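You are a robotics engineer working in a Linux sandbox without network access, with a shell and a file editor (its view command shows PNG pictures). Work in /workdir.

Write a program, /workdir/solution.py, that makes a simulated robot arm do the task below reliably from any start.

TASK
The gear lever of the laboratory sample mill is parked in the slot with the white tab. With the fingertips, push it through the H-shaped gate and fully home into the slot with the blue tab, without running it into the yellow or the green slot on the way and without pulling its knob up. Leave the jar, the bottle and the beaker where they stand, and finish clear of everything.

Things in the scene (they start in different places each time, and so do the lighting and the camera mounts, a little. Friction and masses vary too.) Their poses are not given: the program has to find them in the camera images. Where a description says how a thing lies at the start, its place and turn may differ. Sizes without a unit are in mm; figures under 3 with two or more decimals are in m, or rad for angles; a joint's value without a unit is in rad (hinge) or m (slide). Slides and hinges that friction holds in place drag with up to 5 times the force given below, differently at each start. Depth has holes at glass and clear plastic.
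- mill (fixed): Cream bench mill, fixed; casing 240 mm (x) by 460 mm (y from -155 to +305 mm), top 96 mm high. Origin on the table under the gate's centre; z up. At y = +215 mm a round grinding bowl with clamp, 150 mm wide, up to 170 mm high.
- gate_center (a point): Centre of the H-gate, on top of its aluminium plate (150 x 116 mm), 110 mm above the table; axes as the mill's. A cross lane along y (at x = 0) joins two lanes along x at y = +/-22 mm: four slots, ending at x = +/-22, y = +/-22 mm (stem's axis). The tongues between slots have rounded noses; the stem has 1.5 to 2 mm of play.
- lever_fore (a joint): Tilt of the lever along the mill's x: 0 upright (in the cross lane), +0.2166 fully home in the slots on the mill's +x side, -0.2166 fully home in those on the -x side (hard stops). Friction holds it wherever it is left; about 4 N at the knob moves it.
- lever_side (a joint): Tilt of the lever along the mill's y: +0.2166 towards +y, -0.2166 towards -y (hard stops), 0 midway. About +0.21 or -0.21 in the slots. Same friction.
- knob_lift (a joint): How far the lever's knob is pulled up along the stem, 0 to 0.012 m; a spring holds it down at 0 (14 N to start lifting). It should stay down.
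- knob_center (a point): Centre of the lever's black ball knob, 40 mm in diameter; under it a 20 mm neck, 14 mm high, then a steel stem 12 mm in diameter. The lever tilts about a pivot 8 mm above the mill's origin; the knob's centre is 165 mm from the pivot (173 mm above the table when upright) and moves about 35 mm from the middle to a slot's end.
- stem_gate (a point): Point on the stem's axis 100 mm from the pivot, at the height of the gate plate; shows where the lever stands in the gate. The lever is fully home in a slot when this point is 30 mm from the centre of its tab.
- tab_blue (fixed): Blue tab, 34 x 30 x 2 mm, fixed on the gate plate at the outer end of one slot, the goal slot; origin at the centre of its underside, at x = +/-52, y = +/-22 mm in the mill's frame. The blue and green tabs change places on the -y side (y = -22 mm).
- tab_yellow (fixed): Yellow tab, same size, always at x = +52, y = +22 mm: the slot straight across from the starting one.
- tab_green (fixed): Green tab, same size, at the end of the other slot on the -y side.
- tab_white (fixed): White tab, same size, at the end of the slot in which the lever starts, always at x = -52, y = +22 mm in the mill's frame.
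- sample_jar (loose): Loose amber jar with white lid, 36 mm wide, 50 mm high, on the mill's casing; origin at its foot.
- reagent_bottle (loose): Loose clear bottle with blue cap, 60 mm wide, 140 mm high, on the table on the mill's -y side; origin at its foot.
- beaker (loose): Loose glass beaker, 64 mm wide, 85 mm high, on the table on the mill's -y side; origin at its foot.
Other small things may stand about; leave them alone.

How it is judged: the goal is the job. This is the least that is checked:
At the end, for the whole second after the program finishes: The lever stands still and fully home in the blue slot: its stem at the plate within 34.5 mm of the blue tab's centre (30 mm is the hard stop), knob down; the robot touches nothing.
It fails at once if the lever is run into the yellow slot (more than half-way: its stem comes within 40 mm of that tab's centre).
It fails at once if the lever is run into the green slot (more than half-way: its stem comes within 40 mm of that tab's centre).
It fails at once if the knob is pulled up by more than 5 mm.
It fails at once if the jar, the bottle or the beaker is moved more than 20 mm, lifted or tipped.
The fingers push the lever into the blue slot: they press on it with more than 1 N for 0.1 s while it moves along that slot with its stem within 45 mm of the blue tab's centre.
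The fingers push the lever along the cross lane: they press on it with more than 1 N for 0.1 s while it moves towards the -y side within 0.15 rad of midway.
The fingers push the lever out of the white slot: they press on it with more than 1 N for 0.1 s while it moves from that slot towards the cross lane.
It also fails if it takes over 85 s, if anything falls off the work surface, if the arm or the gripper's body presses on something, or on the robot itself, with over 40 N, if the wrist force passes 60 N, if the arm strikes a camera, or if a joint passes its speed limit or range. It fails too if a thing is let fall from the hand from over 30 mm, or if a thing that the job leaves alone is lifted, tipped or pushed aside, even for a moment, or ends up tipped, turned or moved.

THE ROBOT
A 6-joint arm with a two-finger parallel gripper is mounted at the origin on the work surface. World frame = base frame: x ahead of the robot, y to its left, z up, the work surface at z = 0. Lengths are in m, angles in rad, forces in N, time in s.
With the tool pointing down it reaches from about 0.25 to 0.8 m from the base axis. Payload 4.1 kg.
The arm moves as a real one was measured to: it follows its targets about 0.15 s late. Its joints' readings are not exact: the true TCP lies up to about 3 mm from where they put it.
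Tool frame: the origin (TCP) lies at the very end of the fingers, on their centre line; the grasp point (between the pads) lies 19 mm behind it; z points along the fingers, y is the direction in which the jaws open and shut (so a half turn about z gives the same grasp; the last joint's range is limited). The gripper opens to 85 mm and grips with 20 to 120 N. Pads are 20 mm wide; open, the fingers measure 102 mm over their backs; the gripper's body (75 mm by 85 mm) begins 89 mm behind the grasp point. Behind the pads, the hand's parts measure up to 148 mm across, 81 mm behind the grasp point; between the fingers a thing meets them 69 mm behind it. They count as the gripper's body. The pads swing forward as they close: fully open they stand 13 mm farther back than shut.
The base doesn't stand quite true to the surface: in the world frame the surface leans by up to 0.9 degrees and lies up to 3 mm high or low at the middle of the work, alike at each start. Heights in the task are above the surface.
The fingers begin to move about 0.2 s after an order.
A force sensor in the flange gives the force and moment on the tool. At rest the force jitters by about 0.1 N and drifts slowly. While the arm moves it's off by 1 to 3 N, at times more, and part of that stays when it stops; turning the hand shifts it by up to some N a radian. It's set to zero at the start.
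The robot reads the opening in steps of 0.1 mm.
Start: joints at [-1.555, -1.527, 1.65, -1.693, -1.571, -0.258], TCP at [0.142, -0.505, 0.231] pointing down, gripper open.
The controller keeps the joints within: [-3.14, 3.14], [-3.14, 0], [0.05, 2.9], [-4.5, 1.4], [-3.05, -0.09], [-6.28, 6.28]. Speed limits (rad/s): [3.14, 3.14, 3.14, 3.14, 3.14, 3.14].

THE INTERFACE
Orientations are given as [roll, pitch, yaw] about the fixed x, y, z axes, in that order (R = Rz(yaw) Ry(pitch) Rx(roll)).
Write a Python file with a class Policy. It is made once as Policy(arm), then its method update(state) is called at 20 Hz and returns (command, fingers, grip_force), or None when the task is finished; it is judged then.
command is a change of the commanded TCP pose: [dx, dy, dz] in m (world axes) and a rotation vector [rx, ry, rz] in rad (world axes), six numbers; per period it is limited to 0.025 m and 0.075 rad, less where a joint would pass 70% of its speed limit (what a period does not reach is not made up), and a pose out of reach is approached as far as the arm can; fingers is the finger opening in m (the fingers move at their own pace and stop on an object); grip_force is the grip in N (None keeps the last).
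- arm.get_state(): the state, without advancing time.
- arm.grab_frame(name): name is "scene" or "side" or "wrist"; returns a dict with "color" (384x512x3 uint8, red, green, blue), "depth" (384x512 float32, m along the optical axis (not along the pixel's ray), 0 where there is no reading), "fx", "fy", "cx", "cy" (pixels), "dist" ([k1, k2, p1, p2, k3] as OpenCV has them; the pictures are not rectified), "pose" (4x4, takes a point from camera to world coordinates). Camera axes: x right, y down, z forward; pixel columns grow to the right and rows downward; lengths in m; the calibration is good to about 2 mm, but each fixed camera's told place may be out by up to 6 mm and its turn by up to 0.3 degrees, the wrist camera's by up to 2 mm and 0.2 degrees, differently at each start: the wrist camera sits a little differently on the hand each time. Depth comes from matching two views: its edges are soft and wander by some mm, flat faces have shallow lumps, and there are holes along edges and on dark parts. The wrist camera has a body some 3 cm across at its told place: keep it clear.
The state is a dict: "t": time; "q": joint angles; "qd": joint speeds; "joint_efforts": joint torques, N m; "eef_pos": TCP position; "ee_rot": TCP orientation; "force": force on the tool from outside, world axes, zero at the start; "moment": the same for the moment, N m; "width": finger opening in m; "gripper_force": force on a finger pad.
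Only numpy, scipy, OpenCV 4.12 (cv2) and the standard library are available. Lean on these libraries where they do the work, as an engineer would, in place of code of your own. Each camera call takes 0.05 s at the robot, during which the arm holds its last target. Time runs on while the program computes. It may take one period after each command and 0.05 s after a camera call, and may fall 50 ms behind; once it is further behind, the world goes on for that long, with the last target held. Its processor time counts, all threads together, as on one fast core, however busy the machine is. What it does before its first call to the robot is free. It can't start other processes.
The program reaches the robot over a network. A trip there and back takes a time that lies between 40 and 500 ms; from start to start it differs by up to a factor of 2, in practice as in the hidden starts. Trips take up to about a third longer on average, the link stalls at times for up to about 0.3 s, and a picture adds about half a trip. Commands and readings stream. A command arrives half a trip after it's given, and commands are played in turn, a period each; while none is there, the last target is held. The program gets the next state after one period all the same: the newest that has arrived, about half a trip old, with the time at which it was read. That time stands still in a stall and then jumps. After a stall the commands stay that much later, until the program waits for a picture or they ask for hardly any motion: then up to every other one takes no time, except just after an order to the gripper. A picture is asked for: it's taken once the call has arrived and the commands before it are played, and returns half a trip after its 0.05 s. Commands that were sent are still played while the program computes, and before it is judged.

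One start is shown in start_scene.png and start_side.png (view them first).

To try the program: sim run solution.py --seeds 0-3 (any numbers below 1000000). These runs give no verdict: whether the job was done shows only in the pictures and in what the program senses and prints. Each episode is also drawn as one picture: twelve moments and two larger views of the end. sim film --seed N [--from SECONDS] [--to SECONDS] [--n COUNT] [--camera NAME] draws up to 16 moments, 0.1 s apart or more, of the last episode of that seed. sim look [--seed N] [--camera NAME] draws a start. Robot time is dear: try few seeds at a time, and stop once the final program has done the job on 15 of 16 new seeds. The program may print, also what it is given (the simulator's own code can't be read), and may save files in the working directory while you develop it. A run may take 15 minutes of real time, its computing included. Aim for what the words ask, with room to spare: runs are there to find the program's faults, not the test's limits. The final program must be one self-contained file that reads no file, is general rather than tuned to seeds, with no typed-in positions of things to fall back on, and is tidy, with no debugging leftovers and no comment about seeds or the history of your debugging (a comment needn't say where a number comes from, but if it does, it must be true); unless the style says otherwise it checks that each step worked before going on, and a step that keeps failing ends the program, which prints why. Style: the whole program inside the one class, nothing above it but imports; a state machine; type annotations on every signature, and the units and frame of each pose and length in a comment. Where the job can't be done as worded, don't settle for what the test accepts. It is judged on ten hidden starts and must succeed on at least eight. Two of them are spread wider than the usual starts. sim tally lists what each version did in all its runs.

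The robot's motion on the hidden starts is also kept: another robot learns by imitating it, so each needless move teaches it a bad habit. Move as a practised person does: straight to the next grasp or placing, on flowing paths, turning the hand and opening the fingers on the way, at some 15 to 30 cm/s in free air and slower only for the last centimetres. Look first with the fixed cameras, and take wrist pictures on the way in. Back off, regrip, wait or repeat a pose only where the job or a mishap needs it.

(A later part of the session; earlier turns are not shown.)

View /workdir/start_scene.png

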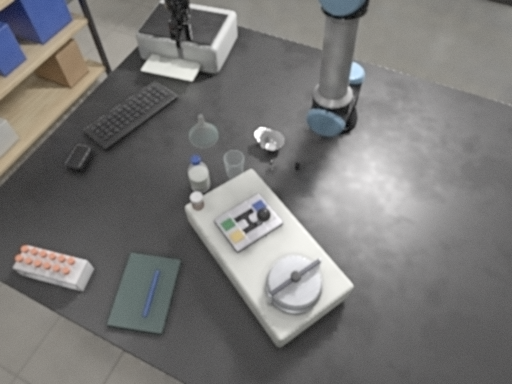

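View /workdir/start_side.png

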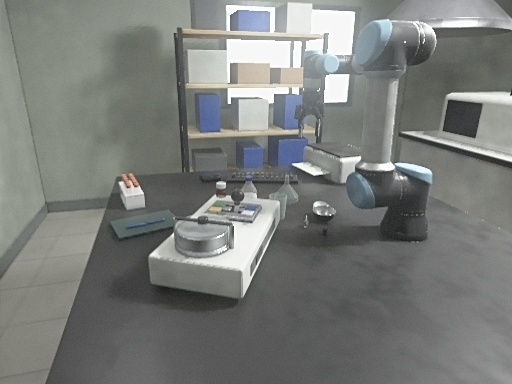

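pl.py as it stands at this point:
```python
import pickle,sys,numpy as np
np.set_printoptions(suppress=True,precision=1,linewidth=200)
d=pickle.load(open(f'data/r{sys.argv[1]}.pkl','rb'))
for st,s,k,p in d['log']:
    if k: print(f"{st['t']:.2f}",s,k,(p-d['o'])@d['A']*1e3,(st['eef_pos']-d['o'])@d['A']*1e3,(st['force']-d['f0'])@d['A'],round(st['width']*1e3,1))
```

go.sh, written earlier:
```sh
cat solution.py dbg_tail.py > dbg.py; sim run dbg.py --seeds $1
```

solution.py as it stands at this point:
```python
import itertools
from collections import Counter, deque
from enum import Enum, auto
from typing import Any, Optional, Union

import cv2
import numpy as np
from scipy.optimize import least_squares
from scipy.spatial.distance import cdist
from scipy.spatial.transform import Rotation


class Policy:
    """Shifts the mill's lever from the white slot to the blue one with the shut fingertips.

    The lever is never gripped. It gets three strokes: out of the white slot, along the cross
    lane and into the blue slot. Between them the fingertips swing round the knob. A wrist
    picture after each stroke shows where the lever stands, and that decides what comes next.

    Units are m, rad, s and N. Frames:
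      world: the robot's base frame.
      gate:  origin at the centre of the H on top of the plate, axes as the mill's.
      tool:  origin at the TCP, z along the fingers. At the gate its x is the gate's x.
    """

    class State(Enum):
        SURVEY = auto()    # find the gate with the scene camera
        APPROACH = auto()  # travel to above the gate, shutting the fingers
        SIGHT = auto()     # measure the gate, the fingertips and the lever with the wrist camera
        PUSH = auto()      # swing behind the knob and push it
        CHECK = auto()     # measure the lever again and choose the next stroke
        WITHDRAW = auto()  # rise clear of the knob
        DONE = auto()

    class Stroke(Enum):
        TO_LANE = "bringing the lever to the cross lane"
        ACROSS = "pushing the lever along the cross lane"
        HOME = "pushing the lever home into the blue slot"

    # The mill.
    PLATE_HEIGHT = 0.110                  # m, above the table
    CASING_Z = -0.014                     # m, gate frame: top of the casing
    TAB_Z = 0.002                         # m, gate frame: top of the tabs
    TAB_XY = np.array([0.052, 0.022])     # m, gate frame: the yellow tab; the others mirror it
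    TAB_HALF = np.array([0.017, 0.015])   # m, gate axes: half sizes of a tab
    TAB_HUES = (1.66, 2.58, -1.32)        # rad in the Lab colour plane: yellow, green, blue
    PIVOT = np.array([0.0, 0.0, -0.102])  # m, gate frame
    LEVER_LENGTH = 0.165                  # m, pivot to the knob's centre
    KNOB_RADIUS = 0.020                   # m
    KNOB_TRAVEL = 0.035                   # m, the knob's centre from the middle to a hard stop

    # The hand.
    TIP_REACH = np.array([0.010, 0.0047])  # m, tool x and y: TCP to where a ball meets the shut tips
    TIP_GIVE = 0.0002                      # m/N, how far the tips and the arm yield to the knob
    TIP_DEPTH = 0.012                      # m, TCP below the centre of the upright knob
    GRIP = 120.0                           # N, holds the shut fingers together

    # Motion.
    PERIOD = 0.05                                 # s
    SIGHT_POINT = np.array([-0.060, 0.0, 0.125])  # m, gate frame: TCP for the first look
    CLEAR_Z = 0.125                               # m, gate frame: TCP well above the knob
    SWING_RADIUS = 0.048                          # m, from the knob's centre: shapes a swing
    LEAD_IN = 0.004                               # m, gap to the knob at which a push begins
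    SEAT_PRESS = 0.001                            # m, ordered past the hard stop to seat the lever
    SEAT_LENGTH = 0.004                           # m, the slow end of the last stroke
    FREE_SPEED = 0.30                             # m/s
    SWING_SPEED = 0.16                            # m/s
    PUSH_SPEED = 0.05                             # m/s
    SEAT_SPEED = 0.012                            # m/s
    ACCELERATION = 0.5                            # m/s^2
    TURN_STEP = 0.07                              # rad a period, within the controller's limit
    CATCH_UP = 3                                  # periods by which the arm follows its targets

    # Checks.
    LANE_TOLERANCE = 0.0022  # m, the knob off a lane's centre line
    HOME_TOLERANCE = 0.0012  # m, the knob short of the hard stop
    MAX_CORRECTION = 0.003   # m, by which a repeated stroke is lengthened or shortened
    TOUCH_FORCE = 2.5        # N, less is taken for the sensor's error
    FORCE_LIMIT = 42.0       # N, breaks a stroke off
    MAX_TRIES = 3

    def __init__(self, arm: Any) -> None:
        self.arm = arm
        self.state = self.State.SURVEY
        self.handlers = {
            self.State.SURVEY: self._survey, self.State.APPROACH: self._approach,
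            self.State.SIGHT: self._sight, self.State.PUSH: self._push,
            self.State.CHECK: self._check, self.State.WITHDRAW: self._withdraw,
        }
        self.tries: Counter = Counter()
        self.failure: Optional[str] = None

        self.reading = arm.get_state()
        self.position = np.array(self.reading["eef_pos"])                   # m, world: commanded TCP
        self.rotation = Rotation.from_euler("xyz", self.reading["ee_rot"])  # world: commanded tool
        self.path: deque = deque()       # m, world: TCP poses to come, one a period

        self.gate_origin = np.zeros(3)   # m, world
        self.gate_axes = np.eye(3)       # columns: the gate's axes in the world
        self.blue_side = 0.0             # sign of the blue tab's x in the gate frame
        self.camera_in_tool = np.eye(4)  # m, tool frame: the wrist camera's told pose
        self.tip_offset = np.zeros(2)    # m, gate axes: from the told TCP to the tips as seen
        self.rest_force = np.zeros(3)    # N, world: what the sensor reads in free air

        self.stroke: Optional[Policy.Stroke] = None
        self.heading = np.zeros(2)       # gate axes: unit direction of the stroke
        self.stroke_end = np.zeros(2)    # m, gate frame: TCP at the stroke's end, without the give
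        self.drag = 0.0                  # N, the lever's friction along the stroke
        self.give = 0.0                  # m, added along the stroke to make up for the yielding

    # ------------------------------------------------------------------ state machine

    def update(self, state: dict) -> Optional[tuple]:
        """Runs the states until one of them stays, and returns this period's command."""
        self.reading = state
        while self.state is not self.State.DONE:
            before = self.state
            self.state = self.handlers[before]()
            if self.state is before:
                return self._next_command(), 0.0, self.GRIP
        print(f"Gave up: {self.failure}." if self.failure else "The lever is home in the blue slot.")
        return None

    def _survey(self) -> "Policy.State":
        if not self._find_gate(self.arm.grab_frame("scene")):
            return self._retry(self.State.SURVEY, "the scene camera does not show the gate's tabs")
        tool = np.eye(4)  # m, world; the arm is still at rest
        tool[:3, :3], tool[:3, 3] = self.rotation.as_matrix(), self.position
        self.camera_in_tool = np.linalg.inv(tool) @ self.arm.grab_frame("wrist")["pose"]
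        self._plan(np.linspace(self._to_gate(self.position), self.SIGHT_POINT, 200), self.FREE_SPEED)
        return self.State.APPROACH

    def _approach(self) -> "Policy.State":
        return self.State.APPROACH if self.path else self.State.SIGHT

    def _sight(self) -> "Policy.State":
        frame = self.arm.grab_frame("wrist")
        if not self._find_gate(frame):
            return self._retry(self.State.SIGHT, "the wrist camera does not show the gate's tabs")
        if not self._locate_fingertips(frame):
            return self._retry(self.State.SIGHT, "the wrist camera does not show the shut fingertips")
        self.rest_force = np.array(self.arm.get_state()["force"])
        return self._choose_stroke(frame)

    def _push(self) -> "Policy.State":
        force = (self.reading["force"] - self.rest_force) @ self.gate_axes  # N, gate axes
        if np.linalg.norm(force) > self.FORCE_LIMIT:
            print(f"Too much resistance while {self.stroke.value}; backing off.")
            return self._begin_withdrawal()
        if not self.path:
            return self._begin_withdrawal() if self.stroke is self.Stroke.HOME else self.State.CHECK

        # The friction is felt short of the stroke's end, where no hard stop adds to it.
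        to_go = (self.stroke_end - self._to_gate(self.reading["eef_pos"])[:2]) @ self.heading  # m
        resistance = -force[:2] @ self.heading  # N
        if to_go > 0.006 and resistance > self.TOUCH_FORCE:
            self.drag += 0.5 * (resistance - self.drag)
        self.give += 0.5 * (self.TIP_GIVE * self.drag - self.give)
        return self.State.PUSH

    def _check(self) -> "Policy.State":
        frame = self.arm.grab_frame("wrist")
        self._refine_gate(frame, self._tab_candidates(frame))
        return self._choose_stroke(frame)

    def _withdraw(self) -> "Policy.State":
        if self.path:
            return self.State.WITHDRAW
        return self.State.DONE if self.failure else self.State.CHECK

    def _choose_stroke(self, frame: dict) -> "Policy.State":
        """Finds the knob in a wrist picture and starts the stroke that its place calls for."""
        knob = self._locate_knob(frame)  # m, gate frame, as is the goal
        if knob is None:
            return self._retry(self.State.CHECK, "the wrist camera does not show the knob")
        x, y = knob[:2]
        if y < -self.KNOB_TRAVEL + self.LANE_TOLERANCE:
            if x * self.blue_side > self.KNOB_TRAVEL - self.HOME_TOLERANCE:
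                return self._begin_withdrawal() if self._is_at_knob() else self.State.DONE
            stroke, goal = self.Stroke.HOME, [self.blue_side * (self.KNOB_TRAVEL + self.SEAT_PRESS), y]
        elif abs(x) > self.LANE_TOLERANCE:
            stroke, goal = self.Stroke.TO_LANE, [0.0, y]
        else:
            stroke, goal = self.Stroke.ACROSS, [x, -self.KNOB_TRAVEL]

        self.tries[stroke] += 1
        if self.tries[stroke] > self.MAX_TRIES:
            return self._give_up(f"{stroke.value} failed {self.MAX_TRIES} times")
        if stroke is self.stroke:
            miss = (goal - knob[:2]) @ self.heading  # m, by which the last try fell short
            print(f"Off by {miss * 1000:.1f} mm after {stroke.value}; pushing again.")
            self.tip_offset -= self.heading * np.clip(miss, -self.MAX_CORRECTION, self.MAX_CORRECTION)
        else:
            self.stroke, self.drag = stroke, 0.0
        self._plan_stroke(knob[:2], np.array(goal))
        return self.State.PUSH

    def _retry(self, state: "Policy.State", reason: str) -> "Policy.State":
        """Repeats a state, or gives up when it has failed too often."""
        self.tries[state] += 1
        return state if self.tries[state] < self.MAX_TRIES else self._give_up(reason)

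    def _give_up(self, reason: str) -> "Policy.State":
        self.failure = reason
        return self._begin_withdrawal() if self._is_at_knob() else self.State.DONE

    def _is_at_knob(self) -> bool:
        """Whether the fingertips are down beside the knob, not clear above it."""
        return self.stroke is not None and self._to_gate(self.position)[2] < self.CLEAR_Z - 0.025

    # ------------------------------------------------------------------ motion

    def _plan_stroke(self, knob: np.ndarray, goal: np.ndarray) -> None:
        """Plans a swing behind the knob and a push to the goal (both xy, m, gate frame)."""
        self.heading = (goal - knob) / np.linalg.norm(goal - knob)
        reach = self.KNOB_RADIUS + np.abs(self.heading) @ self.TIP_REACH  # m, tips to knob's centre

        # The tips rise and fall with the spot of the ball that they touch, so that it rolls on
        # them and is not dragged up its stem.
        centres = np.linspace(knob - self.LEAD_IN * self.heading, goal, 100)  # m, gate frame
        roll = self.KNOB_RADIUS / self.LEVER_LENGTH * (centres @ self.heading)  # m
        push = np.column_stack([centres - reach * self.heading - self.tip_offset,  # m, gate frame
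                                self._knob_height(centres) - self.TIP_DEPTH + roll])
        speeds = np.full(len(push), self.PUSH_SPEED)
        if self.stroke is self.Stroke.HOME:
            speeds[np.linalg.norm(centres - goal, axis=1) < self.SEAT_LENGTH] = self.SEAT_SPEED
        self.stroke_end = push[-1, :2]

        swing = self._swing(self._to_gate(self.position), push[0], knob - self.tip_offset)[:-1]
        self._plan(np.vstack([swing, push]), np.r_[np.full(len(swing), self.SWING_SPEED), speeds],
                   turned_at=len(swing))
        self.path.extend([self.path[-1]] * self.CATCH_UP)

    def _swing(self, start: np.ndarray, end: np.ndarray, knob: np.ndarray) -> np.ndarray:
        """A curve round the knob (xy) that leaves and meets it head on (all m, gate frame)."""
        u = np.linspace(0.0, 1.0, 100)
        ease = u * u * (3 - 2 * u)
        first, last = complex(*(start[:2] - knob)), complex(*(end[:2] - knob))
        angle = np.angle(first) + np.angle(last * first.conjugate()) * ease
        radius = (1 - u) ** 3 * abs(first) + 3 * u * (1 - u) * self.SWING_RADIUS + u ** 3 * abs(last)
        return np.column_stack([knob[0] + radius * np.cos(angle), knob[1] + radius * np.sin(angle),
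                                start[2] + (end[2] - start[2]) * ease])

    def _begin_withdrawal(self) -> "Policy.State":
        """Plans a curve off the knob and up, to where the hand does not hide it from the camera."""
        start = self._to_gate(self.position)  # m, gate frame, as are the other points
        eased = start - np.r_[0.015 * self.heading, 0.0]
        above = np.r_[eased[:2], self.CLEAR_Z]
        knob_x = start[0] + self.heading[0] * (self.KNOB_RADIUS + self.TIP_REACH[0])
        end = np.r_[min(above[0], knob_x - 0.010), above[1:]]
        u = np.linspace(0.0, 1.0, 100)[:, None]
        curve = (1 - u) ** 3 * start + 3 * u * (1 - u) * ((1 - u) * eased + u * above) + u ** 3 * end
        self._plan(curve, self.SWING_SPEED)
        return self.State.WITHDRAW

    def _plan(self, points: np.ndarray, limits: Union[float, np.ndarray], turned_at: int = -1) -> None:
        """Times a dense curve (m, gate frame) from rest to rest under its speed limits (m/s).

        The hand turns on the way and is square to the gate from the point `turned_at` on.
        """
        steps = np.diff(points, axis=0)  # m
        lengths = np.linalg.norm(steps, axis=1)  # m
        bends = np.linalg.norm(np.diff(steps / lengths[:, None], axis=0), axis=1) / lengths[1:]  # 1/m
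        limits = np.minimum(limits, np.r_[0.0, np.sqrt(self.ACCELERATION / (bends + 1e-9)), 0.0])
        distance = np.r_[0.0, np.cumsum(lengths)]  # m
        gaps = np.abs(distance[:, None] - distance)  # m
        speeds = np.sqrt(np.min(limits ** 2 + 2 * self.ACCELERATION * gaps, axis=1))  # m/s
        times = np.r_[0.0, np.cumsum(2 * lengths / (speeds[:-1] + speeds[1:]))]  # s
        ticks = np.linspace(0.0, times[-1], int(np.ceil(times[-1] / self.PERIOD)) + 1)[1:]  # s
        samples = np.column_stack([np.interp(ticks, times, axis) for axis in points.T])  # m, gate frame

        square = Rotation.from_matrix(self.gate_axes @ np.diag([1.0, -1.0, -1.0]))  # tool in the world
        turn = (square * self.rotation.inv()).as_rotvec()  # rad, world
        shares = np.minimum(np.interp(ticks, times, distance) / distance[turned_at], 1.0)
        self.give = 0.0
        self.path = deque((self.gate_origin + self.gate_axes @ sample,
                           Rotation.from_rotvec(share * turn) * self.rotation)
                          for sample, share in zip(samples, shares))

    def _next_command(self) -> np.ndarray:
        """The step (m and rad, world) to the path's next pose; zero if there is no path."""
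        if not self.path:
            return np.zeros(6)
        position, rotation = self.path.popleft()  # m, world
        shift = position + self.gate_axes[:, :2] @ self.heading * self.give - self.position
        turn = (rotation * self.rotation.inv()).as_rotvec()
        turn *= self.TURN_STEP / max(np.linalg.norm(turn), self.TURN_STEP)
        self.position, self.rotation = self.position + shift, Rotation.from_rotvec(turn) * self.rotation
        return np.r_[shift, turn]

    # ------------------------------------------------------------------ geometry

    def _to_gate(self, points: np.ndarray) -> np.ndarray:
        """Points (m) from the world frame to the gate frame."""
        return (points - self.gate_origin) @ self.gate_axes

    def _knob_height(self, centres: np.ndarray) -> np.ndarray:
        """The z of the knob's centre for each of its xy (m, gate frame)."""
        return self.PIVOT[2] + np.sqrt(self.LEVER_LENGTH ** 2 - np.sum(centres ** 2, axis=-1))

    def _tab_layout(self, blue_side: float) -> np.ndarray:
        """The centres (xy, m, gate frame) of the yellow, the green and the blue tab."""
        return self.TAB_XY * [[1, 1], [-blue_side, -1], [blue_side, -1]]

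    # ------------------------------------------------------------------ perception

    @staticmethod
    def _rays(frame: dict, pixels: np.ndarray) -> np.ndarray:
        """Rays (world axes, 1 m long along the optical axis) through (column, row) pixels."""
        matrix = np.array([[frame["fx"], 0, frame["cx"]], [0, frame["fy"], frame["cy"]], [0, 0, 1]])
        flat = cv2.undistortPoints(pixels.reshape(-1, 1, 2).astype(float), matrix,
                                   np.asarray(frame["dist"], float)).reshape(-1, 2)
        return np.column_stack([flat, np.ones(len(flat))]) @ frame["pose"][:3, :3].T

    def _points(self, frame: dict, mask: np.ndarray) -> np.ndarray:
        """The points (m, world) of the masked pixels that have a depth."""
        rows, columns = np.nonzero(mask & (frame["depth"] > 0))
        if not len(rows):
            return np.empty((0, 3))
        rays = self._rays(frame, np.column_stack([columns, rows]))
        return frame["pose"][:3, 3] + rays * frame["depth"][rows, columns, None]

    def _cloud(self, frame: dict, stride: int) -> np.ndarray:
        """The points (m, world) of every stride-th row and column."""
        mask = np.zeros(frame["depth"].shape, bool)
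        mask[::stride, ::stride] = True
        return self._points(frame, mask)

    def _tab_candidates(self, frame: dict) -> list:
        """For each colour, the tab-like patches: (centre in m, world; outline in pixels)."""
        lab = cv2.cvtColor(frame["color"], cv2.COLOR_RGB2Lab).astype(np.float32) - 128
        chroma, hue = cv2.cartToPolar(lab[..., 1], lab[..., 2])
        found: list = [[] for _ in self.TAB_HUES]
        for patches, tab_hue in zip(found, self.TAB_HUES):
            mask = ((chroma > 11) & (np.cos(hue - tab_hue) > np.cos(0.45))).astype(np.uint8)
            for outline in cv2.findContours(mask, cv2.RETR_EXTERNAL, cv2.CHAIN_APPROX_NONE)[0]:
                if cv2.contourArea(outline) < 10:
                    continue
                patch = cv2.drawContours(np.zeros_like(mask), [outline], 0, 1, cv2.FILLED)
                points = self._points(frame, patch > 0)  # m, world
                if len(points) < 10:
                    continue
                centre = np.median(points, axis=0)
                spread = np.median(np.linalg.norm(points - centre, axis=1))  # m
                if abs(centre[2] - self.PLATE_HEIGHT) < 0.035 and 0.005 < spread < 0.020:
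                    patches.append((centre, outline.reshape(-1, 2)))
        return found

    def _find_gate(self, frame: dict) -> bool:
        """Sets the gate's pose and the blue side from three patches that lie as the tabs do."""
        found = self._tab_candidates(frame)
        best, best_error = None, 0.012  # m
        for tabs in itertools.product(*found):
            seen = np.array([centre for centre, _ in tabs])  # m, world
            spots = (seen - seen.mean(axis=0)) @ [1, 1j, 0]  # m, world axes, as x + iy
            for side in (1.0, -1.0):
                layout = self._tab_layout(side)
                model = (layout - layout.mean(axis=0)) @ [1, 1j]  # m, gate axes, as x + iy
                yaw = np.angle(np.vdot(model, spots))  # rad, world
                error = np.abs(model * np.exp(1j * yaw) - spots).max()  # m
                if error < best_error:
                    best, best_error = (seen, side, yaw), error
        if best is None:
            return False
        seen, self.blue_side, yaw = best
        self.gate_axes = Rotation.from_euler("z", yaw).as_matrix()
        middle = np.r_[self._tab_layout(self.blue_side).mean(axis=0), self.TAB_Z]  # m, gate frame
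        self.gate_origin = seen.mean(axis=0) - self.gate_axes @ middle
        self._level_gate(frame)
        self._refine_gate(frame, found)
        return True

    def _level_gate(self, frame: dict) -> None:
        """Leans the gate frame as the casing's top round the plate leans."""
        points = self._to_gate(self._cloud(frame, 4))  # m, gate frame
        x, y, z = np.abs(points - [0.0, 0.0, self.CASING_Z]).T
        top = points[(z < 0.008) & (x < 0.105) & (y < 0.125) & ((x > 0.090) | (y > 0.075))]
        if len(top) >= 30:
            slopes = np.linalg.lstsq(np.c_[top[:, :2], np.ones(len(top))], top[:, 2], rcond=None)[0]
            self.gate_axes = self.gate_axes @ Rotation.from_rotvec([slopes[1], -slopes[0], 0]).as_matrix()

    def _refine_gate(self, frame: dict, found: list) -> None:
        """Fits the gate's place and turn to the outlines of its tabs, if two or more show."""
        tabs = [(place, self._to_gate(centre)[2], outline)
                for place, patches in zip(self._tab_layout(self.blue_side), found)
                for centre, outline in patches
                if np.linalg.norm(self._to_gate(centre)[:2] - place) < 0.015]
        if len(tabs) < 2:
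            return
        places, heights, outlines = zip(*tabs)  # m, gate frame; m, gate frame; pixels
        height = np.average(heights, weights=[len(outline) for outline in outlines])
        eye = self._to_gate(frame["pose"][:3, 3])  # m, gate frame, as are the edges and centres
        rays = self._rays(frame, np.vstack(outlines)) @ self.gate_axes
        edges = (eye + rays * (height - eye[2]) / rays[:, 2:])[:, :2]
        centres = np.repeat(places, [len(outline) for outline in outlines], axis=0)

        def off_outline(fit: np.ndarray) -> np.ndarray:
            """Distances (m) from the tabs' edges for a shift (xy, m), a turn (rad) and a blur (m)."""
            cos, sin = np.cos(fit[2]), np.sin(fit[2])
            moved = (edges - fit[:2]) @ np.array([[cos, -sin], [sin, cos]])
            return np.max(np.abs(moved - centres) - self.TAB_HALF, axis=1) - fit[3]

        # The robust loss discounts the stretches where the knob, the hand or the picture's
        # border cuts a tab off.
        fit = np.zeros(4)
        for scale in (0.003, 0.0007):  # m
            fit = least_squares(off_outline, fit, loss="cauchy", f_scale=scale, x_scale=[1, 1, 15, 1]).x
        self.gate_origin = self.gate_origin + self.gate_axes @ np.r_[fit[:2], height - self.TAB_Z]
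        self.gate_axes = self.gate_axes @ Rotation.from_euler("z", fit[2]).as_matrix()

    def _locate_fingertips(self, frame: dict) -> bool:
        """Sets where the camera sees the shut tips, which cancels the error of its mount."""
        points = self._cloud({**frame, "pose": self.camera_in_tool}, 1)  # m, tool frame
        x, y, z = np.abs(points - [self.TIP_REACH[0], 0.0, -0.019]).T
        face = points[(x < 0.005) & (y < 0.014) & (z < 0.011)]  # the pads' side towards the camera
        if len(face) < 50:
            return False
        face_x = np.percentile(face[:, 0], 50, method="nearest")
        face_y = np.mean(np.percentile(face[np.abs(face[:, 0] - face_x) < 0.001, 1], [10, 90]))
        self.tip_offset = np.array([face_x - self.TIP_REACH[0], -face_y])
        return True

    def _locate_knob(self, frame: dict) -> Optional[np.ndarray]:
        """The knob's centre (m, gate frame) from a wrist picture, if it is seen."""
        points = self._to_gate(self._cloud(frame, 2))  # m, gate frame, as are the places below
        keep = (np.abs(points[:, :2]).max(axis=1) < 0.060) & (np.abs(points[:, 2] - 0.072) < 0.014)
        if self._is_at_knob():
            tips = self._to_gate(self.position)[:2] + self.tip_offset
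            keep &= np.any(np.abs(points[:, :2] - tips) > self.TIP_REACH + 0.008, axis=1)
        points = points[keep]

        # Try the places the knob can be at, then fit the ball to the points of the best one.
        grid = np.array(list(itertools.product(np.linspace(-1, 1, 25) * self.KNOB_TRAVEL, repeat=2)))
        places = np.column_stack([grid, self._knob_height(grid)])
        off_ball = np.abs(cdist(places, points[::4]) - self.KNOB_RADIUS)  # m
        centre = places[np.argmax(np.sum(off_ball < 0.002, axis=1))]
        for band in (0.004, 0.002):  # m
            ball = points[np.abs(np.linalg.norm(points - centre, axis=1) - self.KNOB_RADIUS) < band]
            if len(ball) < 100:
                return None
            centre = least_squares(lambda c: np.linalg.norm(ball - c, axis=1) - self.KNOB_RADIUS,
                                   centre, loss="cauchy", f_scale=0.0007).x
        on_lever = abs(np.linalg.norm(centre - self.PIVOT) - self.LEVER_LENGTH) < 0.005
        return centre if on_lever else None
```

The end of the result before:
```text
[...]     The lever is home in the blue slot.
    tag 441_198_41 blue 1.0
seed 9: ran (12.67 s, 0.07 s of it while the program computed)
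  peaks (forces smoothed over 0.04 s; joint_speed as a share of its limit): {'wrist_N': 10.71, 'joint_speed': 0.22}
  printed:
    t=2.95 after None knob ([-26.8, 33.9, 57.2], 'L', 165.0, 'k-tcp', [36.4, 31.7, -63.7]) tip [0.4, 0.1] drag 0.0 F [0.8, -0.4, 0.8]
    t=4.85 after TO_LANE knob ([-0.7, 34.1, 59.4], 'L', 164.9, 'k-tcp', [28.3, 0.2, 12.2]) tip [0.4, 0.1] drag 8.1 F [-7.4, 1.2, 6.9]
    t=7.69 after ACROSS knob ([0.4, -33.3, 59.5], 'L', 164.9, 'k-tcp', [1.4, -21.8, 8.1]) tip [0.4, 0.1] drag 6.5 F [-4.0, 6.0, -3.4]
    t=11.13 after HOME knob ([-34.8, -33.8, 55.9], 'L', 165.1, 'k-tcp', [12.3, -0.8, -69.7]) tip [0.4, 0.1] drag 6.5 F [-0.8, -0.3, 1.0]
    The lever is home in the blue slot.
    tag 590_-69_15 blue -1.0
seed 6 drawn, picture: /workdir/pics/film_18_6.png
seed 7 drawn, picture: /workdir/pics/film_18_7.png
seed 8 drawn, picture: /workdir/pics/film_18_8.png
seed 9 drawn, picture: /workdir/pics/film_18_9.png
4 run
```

```bash
cd /workdir; python3 pl.py 490_3_-2 | sed -n '18,200p'
```

View /workdir/pics/film_18_8.png

```text
3.91 PUSH TO_LANE [-67.5  33.2  38.6] [-74.5  23.9  60.1] [-1.1 -0.9  0.9] 0.0
3.96 PUSH TO_LANE [-66.1  33.2  38.9] [-73.9  26.6  54. ] [-0.5 -0.6  0.2] 0.0
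4.01 PUSH TO_LANE [-64.   33.2  39.6] [-72.8  28.9  48.9] [-0.2  0.4 -0.1] 0.0
4.06 PUSH TO_LANE [-61.6  33.2  40.4] [-71.5  30.6  44.9] [ 0.1  0.9 -0.5] 0.0
4.11 PUSH TO_LANE [-59.3  33.3  41.1] [-69.9  31.7  42.2] [-0.3 -0.2 -0.4] 0.0
4.16 PUSH TO_LANE [-56.9  33.3  41.8] [-68.3  32.4  40.6] [-1.1 -0.5  0.3] 0.0
4.21 PUSH TO_LANE [-54.5  33.3  42.5] [-66.5  32.8  40. ] [-0.8 -0.3 -0.4] 0.0
4.26 PUSH TO_LANE [-52.1  33.3  43.1] [-64.5  33.   40.1] [-0.8  0.2 -0.1] 0.0
4.31 PUSH TO_LANE [-49.7  33.3  43.7] [-62.4  33.1  40.5] [-0.6  0.1  0.5] 0.0
4.36 PUSH TO_LANE [-46.9  33.3  44.3] [-60.5  33.2  40.8] [-8.4  1.4  2.6] 0.0
4.41 PUSH TO_LANE [-44.   33.3  44.8] [-58.4  33.4  41.4] [-9.1  1.   5. ] 0.0
4.46 PUSH TO_LANE [-41.3  33.4  45.3] [-56.   33.4  42.1] [-8.5  1.7  5. ] 0.0
4.51 PUSH TO_LANE [-38.6  33.4  45.7] [-53.6  33.4  42.8] [-9.3  1.5  5.6] 0.0
4.56 PUSH TO_LANE [-36.   33.4  46.2] [-51.   33.4  43.4] [-9.8  1.5  7.1] 0.0
4.61 PUSH TO_LANE [-33.4  33.4  46.6] [-48.3  33.5  44.1] [-10.    2.2   7.8] -0.0
4.66 PUSH TO_LANE [-30.9  33.4  46.9] [-45.5  33.5  44.7] [-9.7  1.8  8.3] -0.0
4.71 PUSH TO_LANE [-29.1  33.4  47.1] [-42.8  33.5  45.3] [-9.2  1.6 10.2] -0.0
4.76 PUSH TO_LANE [-28.5  33.4  47.2] [-40.1  33.5  45.8] [-9.7  1.7  9.7] -0.0
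4.81 PUSH TO_LANE [-28.5  33.4  47.2] [-37.4  33.5  46.3] [-9.4  2.4 10.4] -0.0
4.86 PUSH TO_LANE [-28.5  33.4  47.2] [-34.8  33.6  46.7] [-8.8  1.9  8.9] -0.0
4.91 PUSH TO_LANE [-28.5  33.4  47.2] [-32.6  33.6  47. ] [-8.4  1.4  9.1] -0.0
4.96 PUSH ACROSS [-29.1  33.4  47.2] [-30.9  33.5  47.2] [-7.9  1.4  9.1] -0.0
5.17 PUSH ACROSS [-30.9  33.7  47.2] [-28.9  33.6  47.4] [-7.9  1.4  8.5] -0.0
5.22 PUSH ACROSS [-33.7  34.7  47.1] [-28.8  33.6  47.4] [-8.   1.3  8.4] -0.0
5.27 PUSH ACROSS [-36.2  36.9  46.9] [-28.8  33.6  47.4] [-7.3  1.3  8.4] -0.0
5.32 PUSH ACROSS [-38.   40.3  46.6] [-29.1  33.5  47.4] [-4.2  0.2  4.1] -0.0
5.37 PUSH ACROSS [-38.9  44.7  46.3] [-29.9  33.6  47.3] [-0.1 -0.2  0.1] 0.0
5.42 PUSH ACROSS [-38.7  49.8  45.9] [-31.6  34.3  47.1] [0.4 0.1 0.2] 0.0
5.47 PUSH ACROSS [-37.1  55.2  45.4] [-33.5  35.6  47. ] [0.4 0.1 0.3] 0.0
5.52 PUSH ACROSS [-34.4  60.3  45. ] [-35.4  37.8  46.8] [-0.1 -0.   0.9] 0.0
5.57 PUSH ACROSS [-30.5  64.8  44.5] [-36.8  41.   46.6] [-0.4 -0.1 -0.1] 0.0
5.62 PUSH ACROSS [-25.8  68.4  44.1] [-37.5  45.   46.3] [-0.5 -0.7  0.2] 0.0
5.67 PUSH ACROSS [-20.7  70.9  43.6] [-37.2  49.5  45.9] [-0.2 -0.8 -0.2] 0.0
5.72 PUSH ACROSS [-15.4  72.2  43.2] [-35.8  54.2  45.5] [-0.8 -0.6 -0.2] 0.0
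5.77 PUSH ACROSS [-10.5  72.2  42.8] [-33.3  58.9  45.2] [-1.5 -0.1  0.6] 0.0
5.82 PUSH ACROSS [-6.5 71.1 42.5] [-29.9  63.1  44.8] [-1.6 -0.3  0.6] 0.0
5.87 PUSH ACROSS [-3.5 69.1 42.3] [-26.   66.4  44.3] [-0.7  0.5  0.7] 0.0
5.92 PUSH ACROSS [-1.6 66.6 42.1] [-21.6  68.9  43.9] [-1.2  0.7  0.1] 0.0
5.97 PUSH ACROSS [-0.8 63.8 42. ] [-17.1  70.3  43.5] [-0.7  0.3  0.1] 0.0
6.02 PUSH ACROSS [-0.7 61.8 42.3] [-12.7  70.8  43.1] [-0.3  0.5  0.6] 0.0
6.07 PUSH ACROSS [-0.7 59.5 43.1] [-8.8 70.1 42.7] [-0.4  1.1 -0. ] 0.0
6.12 PUSH ACROSS [-0.7 57.2 43.9] [-5.8 68.8 42.4] [-0.1  0.1  0.1] 0.0
6.17 PUSH ACROSS [-0.7 54.8 44.6] [-3.6 66.8 42.2] [0.1 0.8 0.1] 0.0
6.22 PUSH ACROSS [-0.6 52.5 45.4] [-2.3 64.7 42.2] [-0.4  0.9 -0.1] 0.0
6.27 PUSH ACROSS [-0.6 50.1 46. ] [-1.6 62.6 42.5] [-0.3  0.7  0.7] 0.0
6.32 PUSH ACROSS [-0.6 47.7 46.7] [-1.2 60.3 43. ] [-0.9  1.4  0.7] -0.0
6.37 PUSH ACROSS [-0.6 45.  47.3] [-1.  58.3 43.6] [-1.8  5.3 -0.1] -0.0
6.42 PUSH ACROSS [-0.6 42.3 47.9] [-1.  56.3 44.2] [-2.1  7.1 -0.5] -0.0
6.47 PUSH ACROSS [-0.5 39.6 48.5] [-1.  54.1 44.8] [-2.2  7.3 -0.3] -0.0
6.52 PUSH ACROSS [-0.5 36.9 49. ] [-1.  51.8 45.5] [-2.7  7.2 -0.5] -0.0
6.57 PUSH ACROSS [-0.5 34.4 49.5] [-1.  49.3 46.2] [-2.9  7.5 -0.4] -0.0
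6.62 PUSH ACROSS [-0.5 31.8 49.9] [-0.9 46.7 46.8] [-2.6  7.1  1. ] -0.0
6.67 PUSH ACROSS [-0.5 29.3 50.3] [-0.9 44.1 47.4] [-3.2  7.7  0.7] -0.0
6.72 PUSH ACROSS [-0.4 26.9 50.7] [-0.9 41.4 48. ] [-3.8  7.3  0.2] -0.0
6.77 PUSH ACROSS [-0.4 24.4 51.1] [-0.9 38.8 48.5] [-3.9  7.2  0.5] -0.0
6.82 PUSH ACROSS [-0.4 22.  51.4] [-0.9 36.2 49. ] [-3.6  7.1  0.7] -0.0
6.87 PUSH ACROSS [-0.4 19.5 51.6] [-0.9 33.7 49.4] [-4.4  7.5  0.4] -0.0
6.92 PUSH ACROSS [-0.4 17.  51.9] [-0.9 31.1 49.9] [-4.2  7.1  0. ] -0.0
6.97 PUSH ACROSS [-0.3 14.6 52.1] [-0.9 28.7 50.2] [-4.7  7.1  0.2] -0.0
7.02 PUSH ACROSS [-0.3 12.1 52.2] [-0.9 26.2 50.6] [-4.5  7.4 -0.3] -0.0
7.07 PUSH ACROSS [-0.3  9.6 52.4] [-0.9 23.7 50.9] [-4.8  6.9 -0.9] -0.0
7.12 PUSH ACROSS [-0.3  7.2 52.5] [-0.9 21.2 51.1] [-4.4  6.9 -1.1] -0.0
7.17 PUSH ACROSS [-0.3  4.7 52.5] [-0.9 18.8 51.3] [-4.6  7.1 -1.6] -0.0
7.22 PUSH ACROSS [-0.2  2.2 52.5] [-0.9 16.3 51.5] [-4.4  7.3 -1.6] -0.0
7.27 PUSH ACROSS [-0.2 -0.3 52.5] [-1.  13.9 51.6] [-4.4  7.1 -1.8] -0.0
7.32 PUSH ACROSS [-0.2 -2.8 52.4] [-0.9 11.4 51.8] [-4.3  7.5 -2.2] -0.0
7.37 PUSH ACROSS [-0.2 -5.3 52.3] [-0.9  8.9 51.8] [-4.5  7.6 -2.8] -0.0
7.42 PUSH ACROSS [-0.2 -7.7 52.2] [-0.9  6.5 51.9] [-4.9  7.1 -3.2] -0.0
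7.47 PUSH ACROSS [ -0.2 -10.2  52. ] [-0.9  4.  51.9] [-4.2  6.9 -3.7] -0.0
7.52 PUSH ACROSS [ -0.1 -11.9  51.9] [-0.9  1.5 51.8] [-4.6  7.3 -3.6] -0.0
7.57 PUSH ACROSS [ -0.1 -12.6  51.8] [-0.9 -0.9 51.8] [-4.3  7.1 -3.6] -0.0
7.62 PUSH ACROSS [ -0.1 -12.6  51.8] [-0.9 -3.4 51.6] [-4.2  7.7 -4.3] -0.0
7.67 PUSH ACROSS [ -0.1 -12.6  51.8] [-0.9 -5.8 51.5] [-4.3  7.9 -4.6] -0.0
7.72 PUSH ACROSS [ -0.1 -12.6  51.8] [-0.9 -8.  51.4] [-4.2  7.3 -5.1] -0.0
7.77 PUSH HOME [  0.  -12.   51.8] [-0.9 -9.5 51.2] [-4.2  7.1 -5.1] -0.0
7.97 PUSH HOME [  0.1 -10.2  51.8] [ -0.9 -11.6  51. ] [-4.3  7.2 -5.4] -0.0
8.03 PUSH HOME [-0.4 -7.3 51.7] [ -0.9 -11.6  51. ] [-4.   7.1 -5.4] -0.0
8.07 PUSH HOME [-2.  -3.9 51.6] [ -0.9 -11.6  51. ] [-4.3  7.2 -5.4] -0.0
8.12 PUSH HOME [-4.5 -1.2 51.4] [ -0.9 -11.3  51. ] [-4.9  6.6 -4.8] -0.0
8.18 PUSH HOME [-8.   0.7 51.2] [ -0.8 -10.4  51.1] [-4.1  4.4 -2.9] -0.0
8.22 PUSH HOME [-12.4   1.6  50.9] [-0.8 -8.9 51.3] [-0.9  1.8 -1.4] -0.0
8.28 PUSH HOME [-17.3   1.3  50.6] [-1.3 -6.9 51.5] [ 0.4 -0.4 -0. ] -0.0
8.32 PUSH HOME [-22.4  -0.2  50.3] [-2.8 -4.4 51.5] [ 0.4 -0.1  0. ] 0.0
8.38 PUSH HOME [-27.3  -2.9  49.9] [-5.2 -2.2 51.3] [ 0.5  0.1 -0.7] 0.0
8.43 PUSH HOME [-31.6  -6.8  49.6] [-8.4 -0.6 51.2] [0.4 0.9 0.1] 0.0
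8.47 PUSH HOME [-35.2 -11.4  49.2] [-12.4   0.1  50.9] [0.2 1.  0.2] 0.0
8.53 PUSH HOME [-37.6 -16.6  48.8] [-16.9  -0.1  50.6] [0.3 1.3 0.4] 0.0
8.57 PUSH HOME [-38.8 -21.8  48.5] [-21.5  -1.5  50.4] [0.3 1.1 0.5] 0.0
8.62 PUSH HOME [-38.8 -26.7  48.2] [-26.   -3.9  50.1] [0.1 1.3 0.7] 0.0
8.68 PUSH HOME [-37.7 -30.5  48. ] [-30.   -7.3  49.7] [-0.1  1.2  0.3] 0.0
8.72 PUSH HOME [-36.  -33.   47.8] [-33.3 -11.5  49.4] [0.3 0.7 0.3] 0.0
8.78 PUSH HOME [-33.8 -34.3  47.7] [-35.6 -16.1  49. ] [-0.5  0.2  0.6] 0.0
8.82 PUSH HOME [-31.7 -34.5  47.8] [-36.9 -20.8  48.8] [-0.1  0.8 -0. ] 0.0
8.88 PUSH HOME [-29.3 -34.5  48.1] [-37.2 -25.   48.4] [-0.1 -0.1  0.4] 0.0
8.93 PUSH HOME [-26.9 -34.5  48.4] [-36.6 -28.5  48.2] [-0.8  0.2 -0.1] 0.0
8.97 PUSH HOME [-24.5 -34.4  48.6] [-35.4 -31.1  47.9] [-0.   0.6  0.3] 0.0
9.03 PUSH HOME [-22.  -34.4  48.9] [-33.8 -32.6  47.9] [-0.5  0.7  0. ] 0.0
9.07 PUSH HOME [-19.6 -34.4  49. ] [-31.8 -33.5  48. ] [-0.5  0.9  0.2] 0.0
9.12 PUSH HOME [-17.1 -34.4  49.2] [-29.6 -33.9  48.2] [-0.4 -0.1 -0.5] 0.0
9.18 PUSH HOME [-14.5 -34.4  49.3] [-27.7 -34.2  48.2] [-7.7 -0.1  2.8] 0.0
9.22 PUSH HOME [-11.9 -34.4  49.4] [-25.4 -34.3  48.5] [-7.3  0.5  3. ] -0.0
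9.28 PUSH HOME [ -9.3 -34.4  49.4] [-23.  -34.4  48.7] [-7.6  0.1  2.6] -0.0
9.32 PUSH HOME [ -6.8 -34.4  49.4] [-20.6 -34.4  48.9] [-7.   0.4  3.3] -0.0
9.38 PUSH HOME [ -4.3 -34.4  49.3] [-18.1 -34.4  49. ] [-7.9  0.5  3.7] -0.0
9.43 PUSH HOME [ -1.8 -34.4  49.2] [-15.5 -34.4  49.2] [-7.4  0.4  3.5] -0.0
9.47 PUSH HOME [  0.7 -34.3  49.1] [-12.9 -34.4  49.2] [-7.6  0.3  3.6] -0.0
9.53 PUSH HOME [  3.  -34.3  49. ] [-10.4 -34.4  49.3] [-7.6  0.3  3.9] -0.0
9.57 PUSH HOME [  4.3 -34.3  48.9] [ -7.8 -34.4  49.3] [-7.   1.1  3.6] -0.0
9.62 PUSH HOME [  4.9 -34.3  48.8] [ -5.3 -34.4  49.3] [-7.5  0.8  4.2] -0.0
9.68 PUSH HOME [  5.5 -34.3  48.8] [ -2.8 -34.4  49.2] [-6.9  0.5  4.3] -0.0
9.72 PUSH HOME [  6.1 -34.3  48.7] [ -0.5 -34.4  49.1] [-6.9  0.3  3.8] -0.0
9.78 PUSH HOME [  6.6 -34.3  48.6] [  1.4 -34.4  49. ] [-6.5  0.4  3.8] -0.0
9.82 PUSH HOME [  7.2 -34.3  48.6] [  2.8 -34.3  48.9] [-6.4  0.3  4.3] -0.0
9.88 PUSH HOME [  7.7 -34.3  48.5] [  3.9 -34.3  48.9] [-6.1  0.2  4.6] -0.0
9.93 PUSH HOME [  8.  -34.3  48.5] [  4.7 -34.4  48.8] [-6.2  0.1  4.4] -0.0
9.97 PUSH HOME [  8.  -34.3  48.5] [  5.4 -34.3  48.7] [-6.2  0.5  4.1] -0.0
10.03 PUSH HOME [  8.  -34.3  48.5] [  6.1 -34.3  48.7] [-7.7  0.7  5.1] -0.0
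10.07 PUSH HOME [  8.  -34.3  48.5] [  6.4 -34.4  48.6] [-11.8   0.1   7.3] -0.0
10.12 WITHDRAW HOME [  7.4 -34.3  48.6] [  6.6 -34.4  48.5] [-13.9   0.3   9.2] 0.0
10.18 WITHDRAW HOME [  5.7 -34.3  49.1] [  6.8 -34.4  48.5] [-15.3  -0.2   9.4] 0.0
10.22 WITHDRAW HOME [  3.6 -34.3  51.1] [  6.8 -34.4  48.5] [-16.3  -0.1   9.8] 0.0
10.28 WITHDRAW HOME [  1.5 -34.3  54.7] [  6.8 -34.5  48.5] [-15.7   0.    9.7] 0.0
10.32 WITHDRAW HOME [ -0.4 -34.4  59.7] [  6.6 -34.5  48.6] [-13.2   0.1   7.8] 0.0
10.38 WITHDRAW HOME [ -2.  -34.4  66. ] [  6.  -34.4  48.8] [-7.4  0.7  1.7] -0.0
10.43 WITHDRAW HOME [ -3.4 -34.4  73.4] [  5.  -34.2  49.6] [ 0.2  0.4 -0.4] -0.0
10.47 WITHDRAW HOME [ -4.5 -34.4  81.2] [  3.7 -34.3  51.7] [ 0.1  0.2 -1.1] 0.0
10.53 WITHDRAW HOME [ -5.3 -34.4  88.9] [  2.  -34.3  54.9] [ 0.  -0.5 -0.5] 0.0
10.57 WITHDRAW HOME [ -5.9 -34.4  96.7] [  0.3 -34.3  59.4] [-0.3  0.1 -0.2] 0.0
10.62 WITHDRAW HOME [ -6.4 -34.4 104.2] [ -1.3 -34.3  65.1] [-0.6  0.1  0.1] 0.0
10.68 WITHDRAW HOME [ -6.7 -34.4 110.8] [ -2.6 -34.4  71.7] [-0.7  0.6  0.1] 0.0
10.72 WITHDRAW HOME [ -6.8 -34.4 116.1] [ -3.6 -34.4  78.8] [-1.4  0.6  0.2] 0.0
10.78 WITHDRAW HOME [ -6.9 -34.4 120.2] [ -4.5 -34.4  86.3] [-0.5  0.   0. ] 0.0
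10.82 WITHDRAW HOME [ -7.  -34.4 123.2] [ -5.2 -34.4  93.7] [-0.1  0.6  0.6] 0.0
10.88 WITHDRAW HOME [ -7.  -34.4 125. ] [ -5.7 -34.4 100.9] [-0.4  0.3 -0. ] 0.0
10.93 WITHDRAW HOME [ -7.  -34.4 125.6] [ -6.1 -34.4 107.3] [0.4 0.7 0.1] 0.0
10.97 DONE HOME [ -7.  -34.4 125.6] [ -6.4 -34.4 112.8] [ 0.3  0.6 -0.2] 0.0
```

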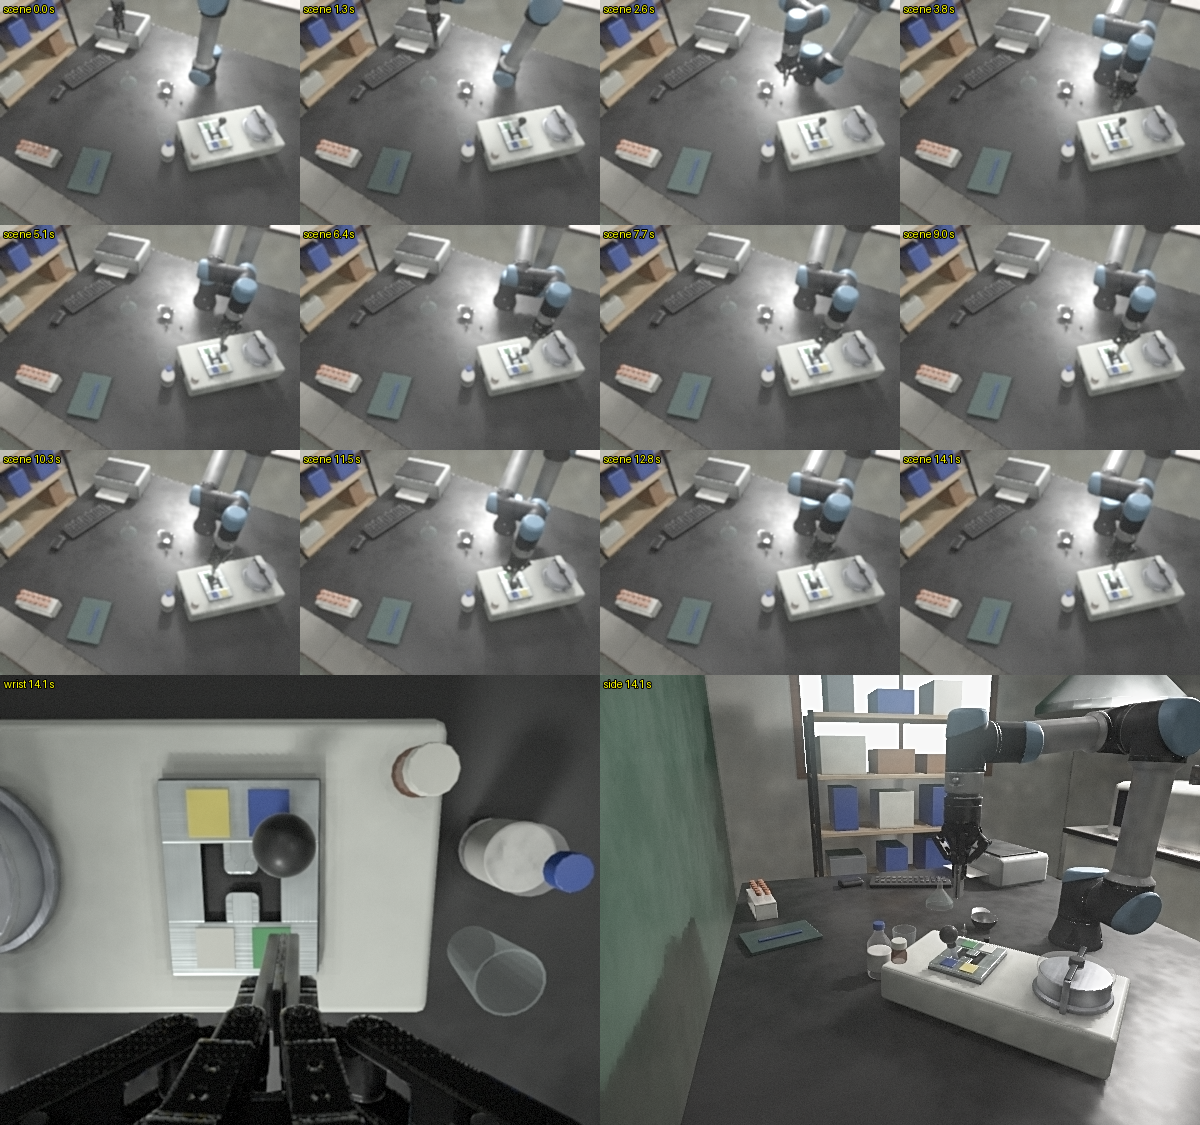

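```bash
cd /workdir; python3 - <<'E'
s=open('solution.py').read()
def rep(a,b):
    global s
    assert s.count(a)==1,a
    s=s.replace(a,b)
rep("[0.010, 0.0047]","[0.010, 0.0035]")
rep("CATCH_UP = 3                                  # periods by which the arm follows its targets","CATCH_UP = 4                                  # periods for the arm to reach a stroke's end")
rep('''        if not self.path:
            return self._begin_withdrawal() if self.stroke is self.Stroke.HOME else self.State.CHECK
''','''        if not self.path:
            knob_hidden = self.heading[0] < -0.5  # the fingers are between it and the camera
            if self.stroke is self.Stroke.HOME or knob_hidden:
                return self._begin_withdrawal()
            return self.State.CHECK
''')
rep('''        if knob is None:
            return''','''        if knob is None:
            if self._is_at_knob():
                return self._begin_withdrawal()
            return''')
rep('''        # them and is not dragged up its stem.
''','''        # them. Rising a little less than it does keeps them from dragging it up its stem.
''')
rep("roll = self.KNOB_RADIUS","roll = 0.93 * self.KNOB_RADIUS")
open('solution.py','w').write(s)
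E
for k in a b; do cat solution.py dbg_tail.py > f$k.py; done
cat >> fa.py <<'E'
P1=Policy
class Policy(P1):
    def _locate_fingertips(s,f):
        r=super()._locate_fingertips(f); s.tip_offset+=[-0.0045,0.004*-1]; return r
E
cat >> fb.py <<'E'
P1=Policy
class Policy(P1):
    def _plan_stroke(s,k,g):
        if s.stroke.name=='HOME' and s.tries[s.stroke]==1: g=g-[s.blue_side*0.005,0]
        super()._plan_stroke(k,g)
E
sim run fa.py --seeds 10; sim run fb.py --seeds 9
```

```text
seed 10: ran (16.58 s, 0.07 s of it while the program computed)
  peaks (forces smoothed over 0.04 s; joint_speed as a share of its limit): {'wrist_N': 25.02, 'joint_speed': 0.21}
  printed:
    t=2.66 after None knob ([-28.5, 34.6, 57.0], 'L', 165.2, 'k-tcp', [29.4, 26.8, -70.7]) tip [-5.0, -1.8] drag 0.0 F [-0.1, 0.3, -0.9]
    t=4.65 after TO_LANE knob ([3.9, 34.3, 59.3], 'L', 164.9, 'k-tcp', [27.7, -2.1, 12.2]) tip [-5.0, -1.8] drag 8.8 F [-7.2, -1.0, 7.5]
    Off by -3.9 mm after bringing the lever to the cross lane; pushing again.
    t=7.59 after TO_LANE knob ([0.6, 34.3, 59.4], 'L', 165.0, 'k-tcp', [10.1, -2.0, -65.7]) tip [-2.0, -1.8] drag 8.8 F [-0.5, -0.2, 0.5]
    t=10.58 after ACROSS knob ([1.4, -30.9, 59.8], 'L', 164.8, 'k-tcp', [-1.6, -20.3, 8.7]) tip [-2.0, -1.8] drag 6.0 F [-3.9, 5.2, 4.6]
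    Off by 4.1 mm after pushing the lever along the cross lane; pushing again.
    t=11.88 after ACROSS knob ([1.6, -34.5, 59.0], 'L', 164.7, 'k-tcp', [-1.9, -20.3, 8.0]) tip [-2.0, 1.2] drag 6.0 F [0.3, 5.5, -0.1]
    t=15.12 after HOME knob ([34.9, -34.4, 55.5], 'L', 164.9, 'k-tcp', [40.3, 1.3, -69.9]) tip [-2.0, 1.2] drag 6.4 F [1.1, -0.5, -0.3]
    The lever is home in the blue slot.
    tag 554_-166_-29 blue 1.0
seed 10 drawn, picture: /workdir/pics/film_19_10.png
1 run
seed 9: ran (16.11 s, 0.07 s of it while the program computed)
  peaks (forces smoothed over 0.04 s; joint_speed as a share of its limit): {'wrist_N': 29.09, 'joint_speed': 0.22}
  printed:
    t=2.95 after None knob ([-26.8, 33.9, 57.2], 'L', 165.0, 'k-tcp', [36.4, 31.7, -63.7]) tip [0.4, 0.1] drag 0.0 F [0.8, -0.4, 0.8]
    t=4.90 after TO_LANE knob ([-0.2, 34.2, 59.3], 'L', 164.9, 'k-tcp', [28.8, 0.3, 12.2]) tip [0.4, 0.1] drag 8.3 F [-7.1, 1.2, 7.5]
    t=7.79 after ACROSS knob ([0.7, -34.7, 59.3], 'L', 165.0, 'k-tcp', [0.9, -22.1, 8.1]) tip [0.4, 0.1] drag 6.5 F [-5.2, 6.1, -2.1]
    t=11.23 after HOME knob ([-31.0, -34.6, 56.4], 'L', 165.1, 'k-tcp', [11.3, -0.1, -69.1]) tip [0.4, 0.1] drag 6.6 F [0.3, -0.6, 0.2]
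    Off by 5.0 mm after pushing the lever home into the blue slot; pushing again.
    t=14.57 after HOME knob ([-34.9, -34.5, 55.6], 'L', 165.1, 'k-tcp', [15.8, 0.1, -69.4]) tip [3.4, 0.1] drag 6.5 F [0.5, -0.5, 0.3]
    The lever is home in the blue slot.
    tag 590_-69_15 blue -1.0
seed 9 drawn, picture: /workdir/pics/film_20_9.png
1 run
```

```bash
cd /workdir; python3 - <<'E'
import pickle
d=pickle.load(open('data/r490_3_-2.pkl','rb'))
print([(round(s['t'],1),round(s['gripper_force'],1)) for s,*_ in d['log'][::6]])
E
sed -i 's/GRIP = 120.0 /GRIP = 30.0  /' solution.py; sh go.sh 7-8; python3 - <<'E'
import pickle
d=pickle.load(open('/workdir/data/r490_3_-2.pkl','rb'))
print([(round(s['t'],1),round(s['gripper_force'],1),round(s['width']*1e3,1)) for s,*_ in d['log'][::6]])
E
```

```text
[(0.0, 0.0), (0.7, 0.0), (0.9, 0.0), (1.2, 0.0), (1.6, 0.0), (1.9, 0.0), (2.1, 0.0), (2.5, 0.0), (2.8, 0.0), (3.2, 0.0), (3.5, 0.0), (3.8, 0.0), (4.1, 0.0), (4.4, 4.3), (4.7, 4.4), (5.2, 3.6), (5.5, 0.0), (5.8, 0.0), (6.1, 0.0), (6.4, 2.2), (6.7, 3.4), (7.0, 3.2), (7.3, 3.1), (7.6, 3.2), (8.0, 3.2), (8.3, 0.0), (8.6, 0.0), (8.9, 0.0), (9.2, 3.5), (9.5, 3.3), (9.8, 3.0), (10.1, 6.7), (10.4, 0.0), (10.7, 0.0)]
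seed 7: ran (12.62 s, 0.07 s of it while the program computed)
  peaks (forces smoothed over 0.04 s; joint_speed as a share of its limit): {'wrist_N': 20.3, 'joint_speed': 0.26}
  printed:
    t=2.90 after None knob ([-32.6, 34.7, 56.3], 'L', 165.3, 'k-tcp', [30.2, 36.8, -70.6]) tip [0.4, 1.1] drag 0.0 F [-0.6, 0.4, -0.4]
    t=5.01 after TO_LANE knob ([-0.9, 34.7, 59.4], 'L', 165.1, 'k-tcp', [28.7, 1.4, 12.5]) tip [0.4, 1.1] drag 9.5 F [-8.0, 1.6, 9.0]
    t=7.87 after ACROSS knob ([0.3, -35.0, 59.1], 'L', 164.9, 'k-tcp', [1.0, -21.0, 8.3]) tip [0.4, 1.1] drag 7.7 F [-5.2, 7.2, -3.2]
    t=11.12 after HOME knob ([34.3, -34.6, 55.7], 'L', 165.1, 'k-tcp', [41.8, 0.9, -69.8]) tip [0.4, 1.1] drag 6.9 F [-0.4, 0.7, -0.3]
    The lever is home in the blue slot.
    tag 490_3_-1 blue 1.0
seed 8: ran (13.02 s, 0.07 s of it while the program computed)
  peaks (forces smoothed over 0.04 s; joint_speed as a share of its limit): {'wrist_N': 15.97, 'joint_speed': 0.31}
  printed:
    t=3.34 after None knob ([-31.2, 33.8, 56.1], 'L', 164.7, 'k-tcp', [22.6, 42.0, -68.1]) tip [0.4, 1.3] drag 0.0 F [0.5, -0.5, -0.0]
    t=5.44 after TO_LANE knob ([-0.8, 34.0, 59.2], 'L', 164.8, 'k-tcp', [28.3, 1.7, 12.0]) tip [0.4, 1.3] drag 8.6 F [-7.5, 1.3, 8.0]
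    t=8.29 after ACROSS knob ([-0.1, -34.5, 59.1], 'L', 164.7, 'k-tcp', [0.9, -20.7, 8.0]) tip [0.4, 1.3] drag 7.0 F [-5.3, 6.5, -2.4]
    t=11.54 after HOME knob ([34.8, -34.3, 55.2], 'L', 164.7, 'k-tcp', [42.2, 1.2, -70.0]) tip [0.4, 1.3] drag 6.2 F [0.4, -0.6, 0.1]
    The lever is home in the blue slot.
    tag 441_198_41 blue 1.0
seed 7 drawn, picture: /workdir/pics/film_22_7.png
seed 8 drawn, picture: /workdir/pics/film_22_8.png
2 run
[(0.0, 0.0, 85.4), (0.7, 0.0, 81.9), (0.9, 0.0, 36.9), (1.2, 0.0, 0.0), (1.6, 0.0, 0.0), (1.9, 0.0, 0.0), (2.1, 0.0, 0.0), (2.5, 0.0, 0.0), (2.8, 0.0, 0.0), (3.2, 0.0, 0.0), (3.5, 0.0, 0.0), (3.8, 0.0, 0.0), (4.1, 0.0, 0.0), (4.4, 4.3, 0.0), (4.7, 4.4, -0.0), (5.2, 3.6, -0.0), (5.5, 0.0, 0.0), (5.8, 0.0, 0.0), (6.1, 0.0, 0.0), (6.4, 2.2, -0.0), (6.7, 3.4, -0.0), (7.0, 3.2, -0.0), (7.3, 3.1, -0.0), (7.6, 3.2, -0.0), (8.0, 3.2, -0.0), (8.3, 0.0, 0.0), (8.6, 0.0, 0.0), (8.9, 0.0, 0.0), (9.2, 3.5, -0.0), (9.5, 3.3, -0.0), (9.8, 3.0, -0.0), (10.1, 6.7, 0.0), (10.4, 0.0, -0.0), (10.7, 0.0, 0.0)]
```

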